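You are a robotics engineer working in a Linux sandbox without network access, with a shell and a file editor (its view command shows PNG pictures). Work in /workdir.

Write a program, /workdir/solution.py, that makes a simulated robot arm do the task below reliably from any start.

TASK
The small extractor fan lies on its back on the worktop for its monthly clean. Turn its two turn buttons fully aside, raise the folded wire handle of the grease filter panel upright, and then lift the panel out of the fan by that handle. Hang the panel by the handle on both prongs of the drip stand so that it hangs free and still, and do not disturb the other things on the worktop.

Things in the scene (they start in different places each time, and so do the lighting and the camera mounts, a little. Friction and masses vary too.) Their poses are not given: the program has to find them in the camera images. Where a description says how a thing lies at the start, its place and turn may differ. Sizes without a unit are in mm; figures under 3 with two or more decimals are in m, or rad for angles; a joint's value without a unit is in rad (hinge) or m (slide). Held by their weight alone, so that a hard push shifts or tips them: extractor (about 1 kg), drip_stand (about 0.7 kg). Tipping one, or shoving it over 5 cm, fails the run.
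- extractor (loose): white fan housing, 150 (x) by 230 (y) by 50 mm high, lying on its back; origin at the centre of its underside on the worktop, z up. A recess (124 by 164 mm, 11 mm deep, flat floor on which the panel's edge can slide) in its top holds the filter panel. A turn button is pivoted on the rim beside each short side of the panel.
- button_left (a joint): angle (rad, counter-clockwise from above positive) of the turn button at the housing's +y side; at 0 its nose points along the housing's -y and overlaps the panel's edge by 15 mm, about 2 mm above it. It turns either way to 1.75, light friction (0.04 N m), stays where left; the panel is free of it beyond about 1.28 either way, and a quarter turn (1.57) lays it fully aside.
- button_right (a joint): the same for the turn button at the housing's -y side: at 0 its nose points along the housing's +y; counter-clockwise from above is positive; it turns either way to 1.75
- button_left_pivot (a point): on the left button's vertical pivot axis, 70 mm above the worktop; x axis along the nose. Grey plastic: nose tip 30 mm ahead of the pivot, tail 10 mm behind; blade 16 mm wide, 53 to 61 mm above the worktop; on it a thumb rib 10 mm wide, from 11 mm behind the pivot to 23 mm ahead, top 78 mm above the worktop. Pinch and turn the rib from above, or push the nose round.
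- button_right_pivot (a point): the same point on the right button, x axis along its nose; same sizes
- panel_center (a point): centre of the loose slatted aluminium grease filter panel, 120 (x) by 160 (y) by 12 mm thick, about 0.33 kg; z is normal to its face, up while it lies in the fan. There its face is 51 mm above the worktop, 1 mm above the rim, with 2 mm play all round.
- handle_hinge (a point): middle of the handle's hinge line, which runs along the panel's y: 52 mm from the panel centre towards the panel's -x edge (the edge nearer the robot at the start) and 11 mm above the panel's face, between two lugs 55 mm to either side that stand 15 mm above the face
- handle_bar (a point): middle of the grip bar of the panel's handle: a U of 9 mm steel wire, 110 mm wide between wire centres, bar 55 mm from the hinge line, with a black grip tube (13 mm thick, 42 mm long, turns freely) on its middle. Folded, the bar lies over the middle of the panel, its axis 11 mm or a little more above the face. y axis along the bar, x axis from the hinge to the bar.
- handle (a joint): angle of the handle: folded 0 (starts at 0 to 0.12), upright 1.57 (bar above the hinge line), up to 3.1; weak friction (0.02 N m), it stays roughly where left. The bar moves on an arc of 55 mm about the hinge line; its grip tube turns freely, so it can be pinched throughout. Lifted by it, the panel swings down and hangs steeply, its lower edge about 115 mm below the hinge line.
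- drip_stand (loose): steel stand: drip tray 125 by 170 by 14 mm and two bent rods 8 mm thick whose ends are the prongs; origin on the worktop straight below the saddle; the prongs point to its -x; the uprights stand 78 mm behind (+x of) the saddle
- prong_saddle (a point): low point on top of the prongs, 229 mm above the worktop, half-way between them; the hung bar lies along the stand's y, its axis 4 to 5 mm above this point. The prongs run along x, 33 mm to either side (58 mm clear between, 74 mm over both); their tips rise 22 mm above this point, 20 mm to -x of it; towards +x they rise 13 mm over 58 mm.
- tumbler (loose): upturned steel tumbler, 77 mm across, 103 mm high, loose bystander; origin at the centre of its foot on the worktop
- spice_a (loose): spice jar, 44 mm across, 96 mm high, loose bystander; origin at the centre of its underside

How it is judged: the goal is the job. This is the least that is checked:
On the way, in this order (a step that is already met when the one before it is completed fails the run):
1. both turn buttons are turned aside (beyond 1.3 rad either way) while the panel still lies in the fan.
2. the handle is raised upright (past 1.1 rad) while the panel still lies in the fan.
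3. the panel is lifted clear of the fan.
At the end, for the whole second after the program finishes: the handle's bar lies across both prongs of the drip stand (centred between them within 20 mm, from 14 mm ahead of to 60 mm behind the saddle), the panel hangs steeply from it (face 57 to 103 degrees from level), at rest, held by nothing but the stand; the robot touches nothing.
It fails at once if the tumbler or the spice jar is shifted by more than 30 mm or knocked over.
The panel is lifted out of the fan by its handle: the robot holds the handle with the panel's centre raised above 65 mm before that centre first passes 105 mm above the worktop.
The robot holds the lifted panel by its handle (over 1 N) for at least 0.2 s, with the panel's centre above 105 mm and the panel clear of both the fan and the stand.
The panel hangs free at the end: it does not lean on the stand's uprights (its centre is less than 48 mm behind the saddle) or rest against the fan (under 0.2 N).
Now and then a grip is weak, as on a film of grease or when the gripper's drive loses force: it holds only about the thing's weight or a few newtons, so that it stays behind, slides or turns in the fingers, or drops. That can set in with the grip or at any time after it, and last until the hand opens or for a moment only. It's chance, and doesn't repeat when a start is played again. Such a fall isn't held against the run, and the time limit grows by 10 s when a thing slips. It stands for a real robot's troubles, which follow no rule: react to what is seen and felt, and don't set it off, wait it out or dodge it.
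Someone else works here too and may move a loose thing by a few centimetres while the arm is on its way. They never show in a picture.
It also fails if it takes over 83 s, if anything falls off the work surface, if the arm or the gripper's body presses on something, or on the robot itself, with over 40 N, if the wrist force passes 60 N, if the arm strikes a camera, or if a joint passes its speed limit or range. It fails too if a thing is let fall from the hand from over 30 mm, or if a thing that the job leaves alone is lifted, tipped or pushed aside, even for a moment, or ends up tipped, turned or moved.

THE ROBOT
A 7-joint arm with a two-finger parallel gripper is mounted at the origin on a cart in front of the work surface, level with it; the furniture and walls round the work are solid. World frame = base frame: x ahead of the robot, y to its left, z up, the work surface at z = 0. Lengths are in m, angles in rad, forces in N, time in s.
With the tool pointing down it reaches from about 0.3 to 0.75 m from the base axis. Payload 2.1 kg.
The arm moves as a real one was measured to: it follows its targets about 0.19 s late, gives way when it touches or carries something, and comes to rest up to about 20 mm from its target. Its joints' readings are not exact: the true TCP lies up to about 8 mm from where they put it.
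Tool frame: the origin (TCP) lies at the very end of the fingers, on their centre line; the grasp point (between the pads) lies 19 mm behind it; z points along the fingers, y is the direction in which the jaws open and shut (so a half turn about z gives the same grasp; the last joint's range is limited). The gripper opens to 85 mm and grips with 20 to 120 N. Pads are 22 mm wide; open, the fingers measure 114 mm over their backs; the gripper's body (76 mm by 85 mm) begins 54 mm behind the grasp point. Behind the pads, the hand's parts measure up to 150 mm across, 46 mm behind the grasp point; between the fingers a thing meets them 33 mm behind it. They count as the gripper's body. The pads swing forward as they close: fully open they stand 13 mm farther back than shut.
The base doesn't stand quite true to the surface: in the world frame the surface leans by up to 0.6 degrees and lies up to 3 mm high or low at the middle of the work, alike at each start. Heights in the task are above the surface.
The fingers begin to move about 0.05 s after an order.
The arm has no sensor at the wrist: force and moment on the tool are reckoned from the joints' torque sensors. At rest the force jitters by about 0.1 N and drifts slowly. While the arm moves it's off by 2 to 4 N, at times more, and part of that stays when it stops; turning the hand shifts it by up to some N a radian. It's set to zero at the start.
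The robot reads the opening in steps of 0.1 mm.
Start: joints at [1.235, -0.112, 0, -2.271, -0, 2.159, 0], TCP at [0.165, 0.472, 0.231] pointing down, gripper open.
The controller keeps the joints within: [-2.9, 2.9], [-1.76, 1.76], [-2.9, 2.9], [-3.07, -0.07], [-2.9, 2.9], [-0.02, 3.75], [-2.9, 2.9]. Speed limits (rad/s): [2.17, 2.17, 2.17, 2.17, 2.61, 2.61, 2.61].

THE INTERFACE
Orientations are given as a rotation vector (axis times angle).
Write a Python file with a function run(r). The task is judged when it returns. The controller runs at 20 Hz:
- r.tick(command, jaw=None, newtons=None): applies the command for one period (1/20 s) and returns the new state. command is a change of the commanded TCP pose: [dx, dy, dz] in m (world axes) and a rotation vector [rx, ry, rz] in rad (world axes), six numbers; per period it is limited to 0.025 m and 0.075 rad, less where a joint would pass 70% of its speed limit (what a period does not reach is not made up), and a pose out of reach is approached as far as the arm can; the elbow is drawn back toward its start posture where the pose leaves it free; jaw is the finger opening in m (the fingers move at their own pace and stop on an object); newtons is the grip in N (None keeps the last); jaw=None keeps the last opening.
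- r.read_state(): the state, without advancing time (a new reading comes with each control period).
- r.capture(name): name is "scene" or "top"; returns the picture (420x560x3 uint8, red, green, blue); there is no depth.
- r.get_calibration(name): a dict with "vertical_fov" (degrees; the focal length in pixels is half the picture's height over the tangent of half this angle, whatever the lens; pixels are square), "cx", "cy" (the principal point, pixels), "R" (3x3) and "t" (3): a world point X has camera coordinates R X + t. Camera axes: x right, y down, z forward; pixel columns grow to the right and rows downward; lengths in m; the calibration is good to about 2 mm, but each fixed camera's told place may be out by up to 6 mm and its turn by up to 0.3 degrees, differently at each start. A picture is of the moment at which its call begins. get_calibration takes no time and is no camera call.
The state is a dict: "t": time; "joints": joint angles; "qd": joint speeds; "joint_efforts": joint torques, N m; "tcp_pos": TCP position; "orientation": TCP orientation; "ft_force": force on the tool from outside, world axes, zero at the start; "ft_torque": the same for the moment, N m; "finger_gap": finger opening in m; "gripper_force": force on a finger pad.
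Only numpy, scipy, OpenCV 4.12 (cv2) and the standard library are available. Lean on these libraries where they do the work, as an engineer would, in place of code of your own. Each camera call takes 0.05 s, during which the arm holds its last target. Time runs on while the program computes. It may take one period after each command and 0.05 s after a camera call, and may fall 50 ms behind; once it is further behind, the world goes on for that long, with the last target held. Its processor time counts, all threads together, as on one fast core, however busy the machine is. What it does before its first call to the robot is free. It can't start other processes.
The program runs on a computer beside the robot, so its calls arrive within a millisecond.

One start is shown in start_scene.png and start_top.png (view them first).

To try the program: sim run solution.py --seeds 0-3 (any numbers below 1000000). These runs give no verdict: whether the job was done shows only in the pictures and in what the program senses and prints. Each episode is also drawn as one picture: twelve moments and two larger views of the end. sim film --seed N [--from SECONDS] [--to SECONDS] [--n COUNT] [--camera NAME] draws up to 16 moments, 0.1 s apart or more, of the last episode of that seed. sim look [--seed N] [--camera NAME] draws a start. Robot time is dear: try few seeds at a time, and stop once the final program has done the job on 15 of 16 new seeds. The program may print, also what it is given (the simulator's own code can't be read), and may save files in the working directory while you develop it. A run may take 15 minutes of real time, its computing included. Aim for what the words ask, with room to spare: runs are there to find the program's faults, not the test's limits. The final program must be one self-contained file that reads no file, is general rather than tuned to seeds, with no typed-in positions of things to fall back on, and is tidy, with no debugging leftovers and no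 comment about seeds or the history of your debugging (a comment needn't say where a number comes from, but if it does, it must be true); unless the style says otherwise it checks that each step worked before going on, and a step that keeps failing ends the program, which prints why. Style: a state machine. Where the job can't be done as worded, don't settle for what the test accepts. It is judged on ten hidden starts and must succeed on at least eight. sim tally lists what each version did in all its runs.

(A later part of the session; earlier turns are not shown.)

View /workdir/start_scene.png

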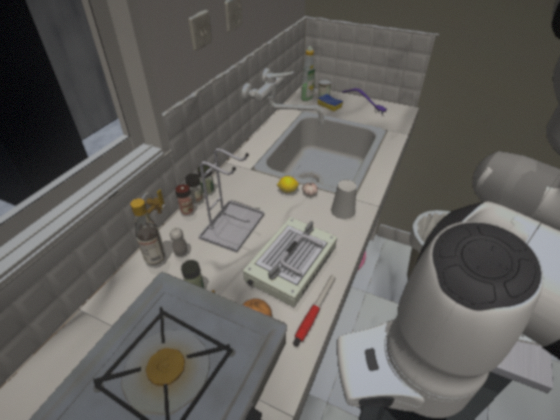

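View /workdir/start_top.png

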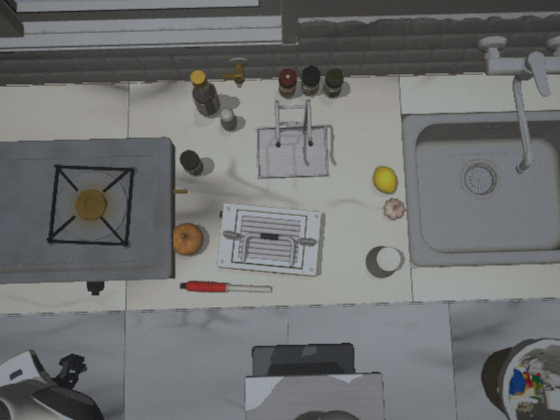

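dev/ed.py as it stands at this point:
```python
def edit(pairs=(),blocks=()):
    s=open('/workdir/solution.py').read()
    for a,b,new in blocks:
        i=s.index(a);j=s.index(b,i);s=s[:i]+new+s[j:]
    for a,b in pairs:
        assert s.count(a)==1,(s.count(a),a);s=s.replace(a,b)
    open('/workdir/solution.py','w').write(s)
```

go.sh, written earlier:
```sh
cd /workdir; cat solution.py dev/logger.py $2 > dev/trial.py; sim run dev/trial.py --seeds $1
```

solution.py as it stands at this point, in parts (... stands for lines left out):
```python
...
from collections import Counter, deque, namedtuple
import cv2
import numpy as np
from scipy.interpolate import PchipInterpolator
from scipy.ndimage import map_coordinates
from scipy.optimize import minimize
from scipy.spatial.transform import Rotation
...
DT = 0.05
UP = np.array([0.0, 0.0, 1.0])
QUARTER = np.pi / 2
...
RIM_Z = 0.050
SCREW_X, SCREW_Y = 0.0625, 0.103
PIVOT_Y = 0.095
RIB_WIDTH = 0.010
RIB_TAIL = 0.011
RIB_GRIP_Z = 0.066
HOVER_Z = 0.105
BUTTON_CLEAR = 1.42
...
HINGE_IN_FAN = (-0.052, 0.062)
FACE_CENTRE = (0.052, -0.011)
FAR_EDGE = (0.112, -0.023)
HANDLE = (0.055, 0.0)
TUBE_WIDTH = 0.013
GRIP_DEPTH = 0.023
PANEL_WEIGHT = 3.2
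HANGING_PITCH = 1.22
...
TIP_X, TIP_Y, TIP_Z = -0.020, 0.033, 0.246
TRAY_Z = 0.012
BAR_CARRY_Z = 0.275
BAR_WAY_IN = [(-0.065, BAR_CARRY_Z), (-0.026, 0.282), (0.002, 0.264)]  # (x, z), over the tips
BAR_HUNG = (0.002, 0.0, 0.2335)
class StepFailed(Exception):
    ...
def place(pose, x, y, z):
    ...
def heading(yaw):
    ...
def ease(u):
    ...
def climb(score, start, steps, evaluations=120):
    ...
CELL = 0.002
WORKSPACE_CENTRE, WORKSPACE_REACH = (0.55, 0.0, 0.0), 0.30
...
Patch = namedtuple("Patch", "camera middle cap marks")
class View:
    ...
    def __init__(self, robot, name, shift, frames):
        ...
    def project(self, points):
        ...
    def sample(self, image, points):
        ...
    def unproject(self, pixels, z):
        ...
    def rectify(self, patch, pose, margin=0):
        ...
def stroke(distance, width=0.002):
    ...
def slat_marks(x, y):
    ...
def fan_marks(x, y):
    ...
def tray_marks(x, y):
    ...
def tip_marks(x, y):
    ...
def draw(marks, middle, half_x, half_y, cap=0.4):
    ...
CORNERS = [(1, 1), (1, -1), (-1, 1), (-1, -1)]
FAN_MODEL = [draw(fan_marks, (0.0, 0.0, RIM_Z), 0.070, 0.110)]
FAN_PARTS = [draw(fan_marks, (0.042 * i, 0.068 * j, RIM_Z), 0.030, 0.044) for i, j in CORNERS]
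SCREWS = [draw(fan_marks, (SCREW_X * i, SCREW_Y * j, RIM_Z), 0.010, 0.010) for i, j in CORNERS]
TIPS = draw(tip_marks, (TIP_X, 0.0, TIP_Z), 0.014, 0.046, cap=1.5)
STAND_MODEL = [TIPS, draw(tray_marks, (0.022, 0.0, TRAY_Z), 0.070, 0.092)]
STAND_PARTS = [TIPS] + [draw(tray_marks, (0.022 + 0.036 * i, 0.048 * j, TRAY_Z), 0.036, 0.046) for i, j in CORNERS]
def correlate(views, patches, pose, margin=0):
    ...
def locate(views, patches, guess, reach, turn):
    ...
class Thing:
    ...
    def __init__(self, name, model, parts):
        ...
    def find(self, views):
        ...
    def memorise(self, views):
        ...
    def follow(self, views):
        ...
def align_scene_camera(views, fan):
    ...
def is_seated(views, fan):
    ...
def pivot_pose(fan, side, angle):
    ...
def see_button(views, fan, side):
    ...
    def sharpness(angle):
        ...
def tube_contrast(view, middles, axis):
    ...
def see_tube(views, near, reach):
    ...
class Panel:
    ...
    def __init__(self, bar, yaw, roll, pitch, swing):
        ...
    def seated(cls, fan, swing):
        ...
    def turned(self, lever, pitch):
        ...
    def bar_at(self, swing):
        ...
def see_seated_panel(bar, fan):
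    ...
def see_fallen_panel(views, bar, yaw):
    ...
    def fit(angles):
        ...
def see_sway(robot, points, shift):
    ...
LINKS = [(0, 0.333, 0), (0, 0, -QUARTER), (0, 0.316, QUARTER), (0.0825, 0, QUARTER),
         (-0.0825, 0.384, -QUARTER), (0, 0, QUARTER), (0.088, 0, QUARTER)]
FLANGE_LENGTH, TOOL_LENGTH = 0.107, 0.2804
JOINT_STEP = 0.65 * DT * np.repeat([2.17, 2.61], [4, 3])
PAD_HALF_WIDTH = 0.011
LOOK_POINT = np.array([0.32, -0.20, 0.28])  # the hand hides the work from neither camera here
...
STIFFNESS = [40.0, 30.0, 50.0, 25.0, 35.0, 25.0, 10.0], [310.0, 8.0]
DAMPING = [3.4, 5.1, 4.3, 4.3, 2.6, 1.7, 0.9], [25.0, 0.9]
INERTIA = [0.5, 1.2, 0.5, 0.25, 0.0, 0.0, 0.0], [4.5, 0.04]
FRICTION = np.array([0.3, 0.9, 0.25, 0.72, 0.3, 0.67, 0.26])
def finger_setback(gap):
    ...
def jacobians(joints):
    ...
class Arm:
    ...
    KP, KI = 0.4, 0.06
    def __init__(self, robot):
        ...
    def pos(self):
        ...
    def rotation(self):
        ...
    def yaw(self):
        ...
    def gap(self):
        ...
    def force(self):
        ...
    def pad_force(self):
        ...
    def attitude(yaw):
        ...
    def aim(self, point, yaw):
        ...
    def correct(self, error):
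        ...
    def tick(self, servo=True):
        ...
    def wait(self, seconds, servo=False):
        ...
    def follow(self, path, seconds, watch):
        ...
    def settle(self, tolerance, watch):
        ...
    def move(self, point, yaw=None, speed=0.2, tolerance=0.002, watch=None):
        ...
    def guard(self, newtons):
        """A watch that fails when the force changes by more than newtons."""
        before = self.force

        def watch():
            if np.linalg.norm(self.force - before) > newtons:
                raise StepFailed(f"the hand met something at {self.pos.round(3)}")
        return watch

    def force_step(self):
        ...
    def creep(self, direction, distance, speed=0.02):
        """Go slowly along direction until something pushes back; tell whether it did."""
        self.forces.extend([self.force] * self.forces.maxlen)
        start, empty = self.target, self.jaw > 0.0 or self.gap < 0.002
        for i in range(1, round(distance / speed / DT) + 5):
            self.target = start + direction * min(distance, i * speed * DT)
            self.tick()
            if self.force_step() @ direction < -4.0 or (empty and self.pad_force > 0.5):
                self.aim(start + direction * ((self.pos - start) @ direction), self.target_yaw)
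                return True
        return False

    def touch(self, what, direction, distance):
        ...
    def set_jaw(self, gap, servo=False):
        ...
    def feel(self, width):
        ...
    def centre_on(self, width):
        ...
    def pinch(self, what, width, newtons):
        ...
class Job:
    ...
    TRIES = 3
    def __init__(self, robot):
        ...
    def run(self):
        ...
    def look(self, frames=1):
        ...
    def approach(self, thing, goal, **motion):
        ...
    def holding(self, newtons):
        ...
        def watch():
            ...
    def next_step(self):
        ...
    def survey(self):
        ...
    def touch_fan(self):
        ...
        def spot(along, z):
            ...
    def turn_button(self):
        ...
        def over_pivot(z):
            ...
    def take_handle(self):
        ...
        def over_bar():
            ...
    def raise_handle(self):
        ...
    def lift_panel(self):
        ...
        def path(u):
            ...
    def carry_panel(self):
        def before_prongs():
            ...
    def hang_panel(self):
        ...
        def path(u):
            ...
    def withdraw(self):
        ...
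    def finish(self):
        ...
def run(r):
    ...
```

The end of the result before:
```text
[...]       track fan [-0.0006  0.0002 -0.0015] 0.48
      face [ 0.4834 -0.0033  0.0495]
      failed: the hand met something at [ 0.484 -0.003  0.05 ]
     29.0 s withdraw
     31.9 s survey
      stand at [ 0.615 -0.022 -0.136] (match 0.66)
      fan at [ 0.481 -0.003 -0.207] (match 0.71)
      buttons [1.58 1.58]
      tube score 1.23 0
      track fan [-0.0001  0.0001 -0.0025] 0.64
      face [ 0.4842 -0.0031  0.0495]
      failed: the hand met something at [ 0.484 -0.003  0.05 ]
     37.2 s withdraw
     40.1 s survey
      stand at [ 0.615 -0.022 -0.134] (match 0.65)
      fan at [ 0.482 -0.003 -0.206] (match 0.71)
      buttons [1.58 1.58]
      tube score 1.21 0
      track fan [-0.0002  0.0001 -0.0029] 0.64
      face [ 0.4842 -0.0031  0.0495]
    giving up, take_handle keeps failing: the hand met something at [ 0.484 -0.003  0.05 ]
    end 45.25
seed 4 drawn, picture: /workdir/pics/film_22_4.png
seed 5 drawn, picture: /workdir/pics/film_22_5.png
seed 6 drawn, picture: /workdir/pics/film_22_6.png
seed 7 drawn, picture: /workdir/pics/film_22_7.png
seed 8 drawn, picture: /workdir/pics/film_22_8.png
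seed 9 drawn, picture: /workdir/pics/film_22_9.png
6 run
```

```bash
cd /workdir; cat > dev/tk.py <<'E'
import pickle,sys,numpy as np
np.set_printoptions(suppress=True,linewidth=200)
d=pickle.load(open('data/r_%s.pkl'%sys.argv[1],'rb'));a,b=map(float,sys.argv[2:4])
for l in d['log']:
    if a<=l['t']<=b:print('%.2f'%l['t'],(1e3*(l['tcp_pos']-l['off'])).round(1),l['ft_force'].round(1),round(l['gripper_force'],1),round(l['finger_gap']*1e3,1))
E
python3 dev/tk.py 0.03874 6.9 7.5; echo;python3 dev/tk.py 0.06840 28.7 29.2; grep -E "seed|feel|centre" /tmp/o.txt
```

```text
6.92 [492.   -8.3  49.3] [-4.4 -2.8  1.9] 0.0 56.0
6.97 [492.   -8.2  48.5] [-4.7 -3.1  2. ] 0.0 56.0
7.02 [492.2  -8.2  47.8] [-9.2 -3.3 13.2] 6.2 56.0
7.07 [492.4  -8.2  45.9] [-7.3 -3.2  7.8] 3.2 56.0
7.12 [492.4  -8.3  45.9] [-7.5 -3.   7.7] 3.0 56.0
7.17 [492.4  -8.2  46.1] [-4.8 -3.   1.6] 0.0 56.0
7.22 [492.7  -8.1  46.5] [-4.8 -2.8  1.4] 0.0 56.0
7.27 [493.2  -7.9  47.4] [-4.5 -2.8  2. ] 0.0 56.0
7.32 [493.5  -7.9  47.9] [-4.5 -2.7  2.1] 0.0 56.0
7.37 [493.4  -8.   47.9] [-5.  -2.6  1.6] 0.0 56.0
7.42 [493.5  -8.2  48.1] [-4.9 -2.6  1.2] 0.0 56.0
7.47 [493.7  -8.5  49. ] [-4.5 -2.6  0.7] 0.0 56.0

28.74 [483.2  -3.2  51.4] [-7.6  1.1 -0.6] 0.0 30.1
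28.79 [483.2  -3.2  50.3] [-7.3  1.5 -0.5] 0.0 30.1
28.84 [483.4  -3.3  49.5] [-11.9   1.1  12.1] 6.8 30.1
28.89 [483.5  -3.2  49.6] [-9.3  1.1  4.8] 3.0 30.1
28.94 [483.5  -3.2  49.6] [-9.6  1.3  4.2] 2.5 30.1
28.99 [483.6  -3.2  49.7] [-8.2  1.4 -0. ] 0.4 30.1
29.04 [483.6  -3.2  49.7] [-7.2  1.3 -0.9] 0.0 30.1
29.09 [483.6  -3.2  49.8] [-7.   1.4 -0.7] 0.0 30.1
29.14 [483.6  -3.3  49.8] [-7.2  1.3 -0.9] 0.0 30.1
29.19 [483.6  -3.4  49.8] [-7.3  1.4 -1.1] 0.0 30.1
seed 4: ran (56.05 s, 1.5 s of it while the program computed)
      feel 0.0321 1.25 0.7
      feel 0.0101 -1.48 2.3
      centre [ 0.0001 -0.0005  0.0001]
      feel 0.0116 1.23 0.7
      centre [0.0009 0.0005 0.0004]
      feel 0.0136 -0.45 0.2
      centre [ 0.0001 -0.0001 -0.0012]
seed 5: ran (67.57 s, 2.12 s of it while the program computed)
      feel 0.0261 1.44 0.8
      feel 0.0101 -1.3 3.6
      centre [-0.0005 -0.0005 -0.0001]
      feel 0.0101 -0.74 2.4
      centre [0.0002 0.0004 0.0001]
      feel 0.0151 -1.02 0.4
      centre [-0.0001 -0.0006 -0.0009]
seed 6: ran (49.75 s, 1.05 s of it while the program computed)
      feel 0.0155 1.65 0.7
      feel 0.0116 -1.15 0.6
      centre [-0.0006 -0.0006 -0.0002]
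      feel 0.0101 0.43 2.4
      centre [0.0004 0.0002 0.0005]
      feel 0.0136 0.58 0.2
      centre [ 0.0013  0.0005 -0.0008]
seed 7: ran (24.15 s, 1.55 s of it while the program computed)
seed 8: ran (23.11 s, 1.21 s of it while the program computed)
seed 9: ran (46.6 s, 1.4 s of it while the program computed)
      feel 0.0141 -2.78 1.4
      feel 0.0116 1.68 0.8
      centre [ 0.0005 -0.0007  0.0002]
      feel 0.0101 -1.09 3.9
      centre [0.0001 0.0002 0.0001]
seed 4 drawn, picture: /workdir/pics/film_22_4.png
seed 5 drawn, picture: /workdir/pics/film_22_5.png
seed 6 drawn, picture: /workdir/pics/film_22_6.png
seed 7 drawn, picture: /workdir/pics/film_22_7.png
seed 8 drawn, picture: /workdir/pics/film_22_8.png
seed 9 drawn, picture: /workdir/pics/film_22_9.png
```

```bash
cd /workdir; cat > /tmp/e.py <<'E'
import sys;sys.path.insert(0,'dev')
from ed import edit
edit(pairs=[('        before = self.force\n','        before = np.median(self.forces, axis=0)\n'),
('''                self.aim(start + direction * ((self.pos - start) @ direction), self.target_yaw)
''','''                self.aim(start + direction * ((self.pos - start) @ direction), self.target_yaw)
                self.tick(servo=False)
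''')])
E
python3 /tmp/e.py
cat > dev/inject.py <<'E'

def _inject(R):
    import functools
    j=R.job;st=dict(t0=None);f=getattr(j,DROP[0])
    @functools.wraps(f)
    def g():
        if st['t0'] is None:st['t0']=R.read_state()['t']+DROP[1]
        return f()
    setattr(j,DROP[0],g);tk=R.tick
    def tick(c,jaw=None,n=None):
        if st['t0'] is not None and 0<=R.read_state()['t']-st['t0']<.3:jaw=.0145
        return tk(c,jaw,n)
    R.tick=tick
E
cat > dev/drop.sh <<'E'
cd /workdir; (cat dev/inject.py; echo "DROP=('$2',$3)") > /tmp/inj.py; sh dev/go.sh $1 /tmp/inj.py | grep -vE "feel|turned|s (turn|touch)|track fan|pinch 0.00"
E
sh dev/drop.sh 7 lift_panel 1.6; sh dev/drop.sh 8 carry_panel 0.9; sh dev/drop.sh 9 hang_panel 0.3
```

```text
seed 7: ran (63.1 s, 1.5 s of it while the program computed)
  peaks (forces smoothed over 0.04 s; joint_speed as a share of its limit): {'wrist_N': 6.45, 'joint_speed': 0.61}
  printed:
    tag 0.03874
      0.0 s survey
      stand at [ 0.664 -0.001 -0.061] (match 0.68)
      fan at [ 0.521  0.082 -0.312] (match 0.75)
      buttons [ 0.  -0.1]
      tube score 1.0 0
      the arm's offset is [ 0.0028 -0.004   0.002 ]
      centre [-0.0011 -0.0006  0.    ]
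      centre [-0.0002  0.0005 -0.0001]
     24.6 s take_handle
      face [0.5242 0.0814 0.0508]
      centre [-0.0014  0.0006 -0.0013]
      pinch 0.011288 39.9
     30.9 s raise_handle
      pinch 0.010608 77.9
     33.7 s lift_panel
      failed: the handle slipped out of the fingers
     35.8 s withdraw
     39.0 s survey
      track stand [0. 0. 0.] 1.00
      seated? 0.5 0.11
      tube score 1.08 0.54
      the panel lies loose, bar at [0.446 0.105 0.124], angles [-0.3  -0.02  0.15  1.93] (match 0.54)
     39.9 s take_handle
      centre [0.0001 0.0011 0.0003]
      pinch 0.011696 38.8
     45.7 s raise_handle
      pinch 0.010064 78.2
     47.4 s lift_panel
     51.3 s carry_panel
      track stand [ 0.      0.     -0.0005] 0.88
      track stand [-0.0002  0.0004 -0.0059] 0.58
     53.6 s hang_panel
      seat off [0.0009 0.0001 0.0138]
     57.4 s withdraw
     60.6 s survey
      track stand [ 0.0002 -0.0002  0.0054] 0.68
      seated? 0.32 0.27
      tube score 0.86 0.57
      hung [0.0025 0.0024 0.0015] 0.013
     61.0 s finish
      the panel hangs still on the stand (sway 0.01 pixels)
    end 61.7167
seed 7 drawn, picture: /workdir/pics/film_23_7.png
1 run
seed 8: ran (66.94 s, 2.29 s of it while the program computed)
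  peaks (forces smoothed over 0.04 s; joint_speed as a share of its limit): {'wrist_N': 14.3, 'joint_speed': 0.65}; upsets: ['drip_stand was moved 16 mm at 27.3 s']
  printed:
    tag 0.06002
      0.0 s survey
      stand at [ 0.67   0.052 -0.111] (match 0.74)
      fan at [0.48  0.073 0.078] (match 0.78)
      buttons [-0.03  0.14]
      tube score 0.98 0
      the arm's offset is [ 0.0064 -0.0005  0.0019]
      centre [-0.0003 -0.0009  0.0002]
      centre [0.0002 0.0002 0.0001]
     23.6 s take_handle
      face [0.4818 0.0741 0.0504]
      centre [ 0.0023 -0.0002 -0.0012]
      pinch 0.011288 40.5
     29.8 s raise_handle
      pinch 0.010608 77.9
     32.7 s lift_panel
     36.9 s carry_panel
      track stand [0.0091 0.013  0.0073] 0.86
      the stand has moved by [0.009 0.013 0.007]
      failed: the handle slipped out of the fingers
     38.2 s withdraw
     41.4 s survey
      track stand [-0.      0.     -0.0019] 0.91
      seated? 0.31 0.3
      tube score 0.61 0.39
      the panel lies loose, bar at [0.621 0.411 0.099], angles [-0.34  0.18  0.38 -0.12] (match 0.12)
     42.3 s take_handle
      failed: the hand met something at [0.624 0.41  0.121]
     46.7 s withdraw
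      failed: the hand met something at [0.624 0.41  0.121]
     46.8 s withdraw
     51.1 s survey
      track stand [0. 0. 0.] 0.92
      seated? 0.3 0.25
      tube score 0.6 0.41
      the panel lies loose, bar at [0.621 0.411 0.098], angles [-0.34  0.18  0.38 -0.13] (match 0.12)
     51.7 s take_handle
      failed: the hand met something at [0.624 0.41  0.121]
     56.1 s withdraw
     60.4 s survey
      track stand [0. 0. 0.] 0.92
      seated? 0.3 0.3
      tube score 0.61 0.33
      the panel lies loose, bar at [0.621 0.411 0.098], angles [-0.34  0.17  0.38 -0.14] (match 0.13)
     61.2 s take_handle
    giving up, take_handle keeps failing: the hand met something at [0.624 0.41  0.121]
    end 65.5833
seed 8 drawn, picture: /workdir/pics/film_24_8.png
1 run
seed 9: ran (63.88 s, 1.78 s of it while the program computed)
  peaks (forces smoothed over 0.04 s; joint_speed as a share of its limit): {'wrist_N': 12.08, 'joint_speed': 0.71}; upsets: ['drip_stand was moved 22 mm at 5.6 s']
  printed:
    tag 0.06840
      0.0 s survey
      stand at [ 0.634 -0.012 -0.14 ] (match 0.65)
      fan at [ 0.482 -0.003 -0.216] (match 0.76)
      buttons [ 0.14 -0.21]
      tube score 1.22 0
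      the arm's offset is [-0.0035 -0.006   0.0026]
      centre [-0.0001 -0.0006  0.0003]
      centre [ 0.0003 -0.      0.0002]
     24.7 s take_handle
      face [ 0.4831 -0.0033  0.0496]
      centre [ 0.0015 -0.0005 -0.0012]
      pinch 0.011424 38.9
     31.3 s raise_handle
      pinch 0.010608 78.0
     34.2 s lift_panel
     38.3 s carry_panel
      track stand [-0.019  -0.0109  0.0005] 0.69
      the stand has moved by [-0.019 -0.011  0.001]
      track stand [-0.0001  0.0007 -0.0018] 0.48
     40.2 s hang_panel
      failed: the handle slipped out of the fingers
     40.9 s withdraw
     44.0 s survey
      track stand [ 0.0058 -0.0028 -0.0276] 0.52
      the stand has moved by [ 0.006 -0.003 -0.028]
      seated? 0.27 0.17
      tube score 0.92 0.43
      the panel lies loose, bar at [0.645 0.283 0.079], angles [ 0.8   0.62 -0.13  0.1 ] (match 0.17)
     44.7 s take_handle
      failed: the hand met something at [0.651 0.284 0.096]
     48.9 s withdraw
     52.8 s survey
      track stand [-0.      0.     -0.0003] 0.53
      seated? 0.27 0.14
      tube score 0.39 0.38
      the panel lies loose, bar at [0.576 0.367 0.263], angles [-1.43  0.05  1.04  0.02] (match 0.15)
     53.4 s take_handle
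      failed: the hand does not reach [0.576 0.367 0.298]
     57.6 s withdraw
      failed: the hand does not reach [0.547 0.273 0.368]
     59.3 s withdraw
      failed: the hand does not reach [0.521 0.19  0.438]
     60.9 s withdraw
    giving up, withdraw keeps failing: the hand does not reach [0.496 0.11  0.507]
    end 62.5833
seed 9 drawn, picture: /workdir/pics/film_25_9.png
1 run
```

```bash
cd /workdir; cat > dev/im2.py <<'E'
import pickle,sys,numpy as np,cv2
o=[]
for a in sys.argv[1:]:
    tag,t0=a.split(':');d=pickle.load(open('data/r_%s.pkl'%tag,'rb'));c=[]
    for n in('top','scene'):
        im=[p[2] for p in d['pics'] if p[1]==n and p[0]>=float(t0)][0]
        c.append(cv2.resize(im[110:350,170:410,::-1] if n=='scene' else im[80:320,170:410,::-1],None,fx=2.5,fy=2.5,interpolation=cv2.INTER_CUBIC))
    o.append(np.vstack(c))
cv2.imwrite('pics/a.png',np.hstack(o))
E
python3 dev/im2.py 0.03874:38.8 0.06002:41.2 0.06840:43.8; sim film --seed 8 --from 37.9 --to 39 --n 12; sim film --seed 9 --from 40.5 --to 41.6 --n 12
```

View /workdir/pics/a.png

```text
picture: /workdir/pics/part_0_8.png
picture: /workdir/pics/part_1_9.png
```

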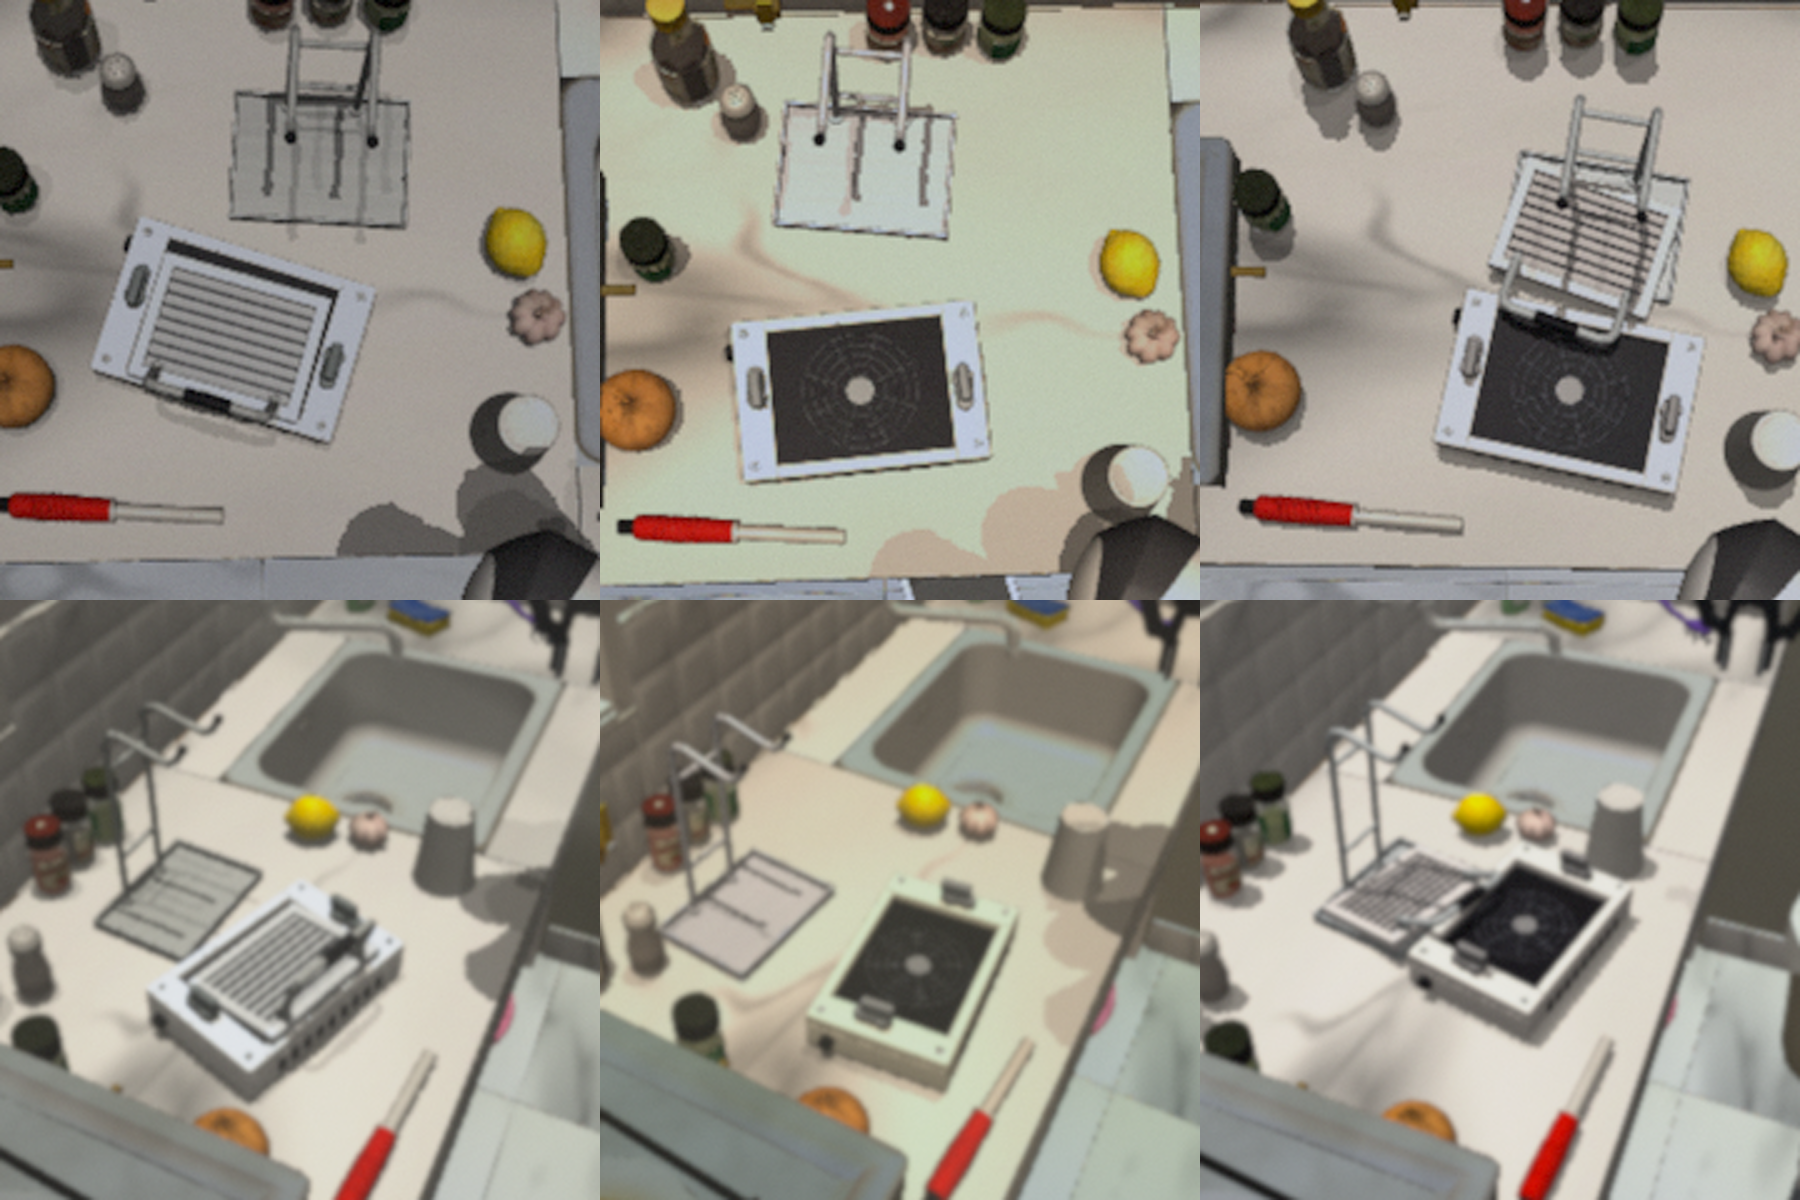

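View /workdir/pics/part_0_8.png

View /workdir/pics/part_1_9.png

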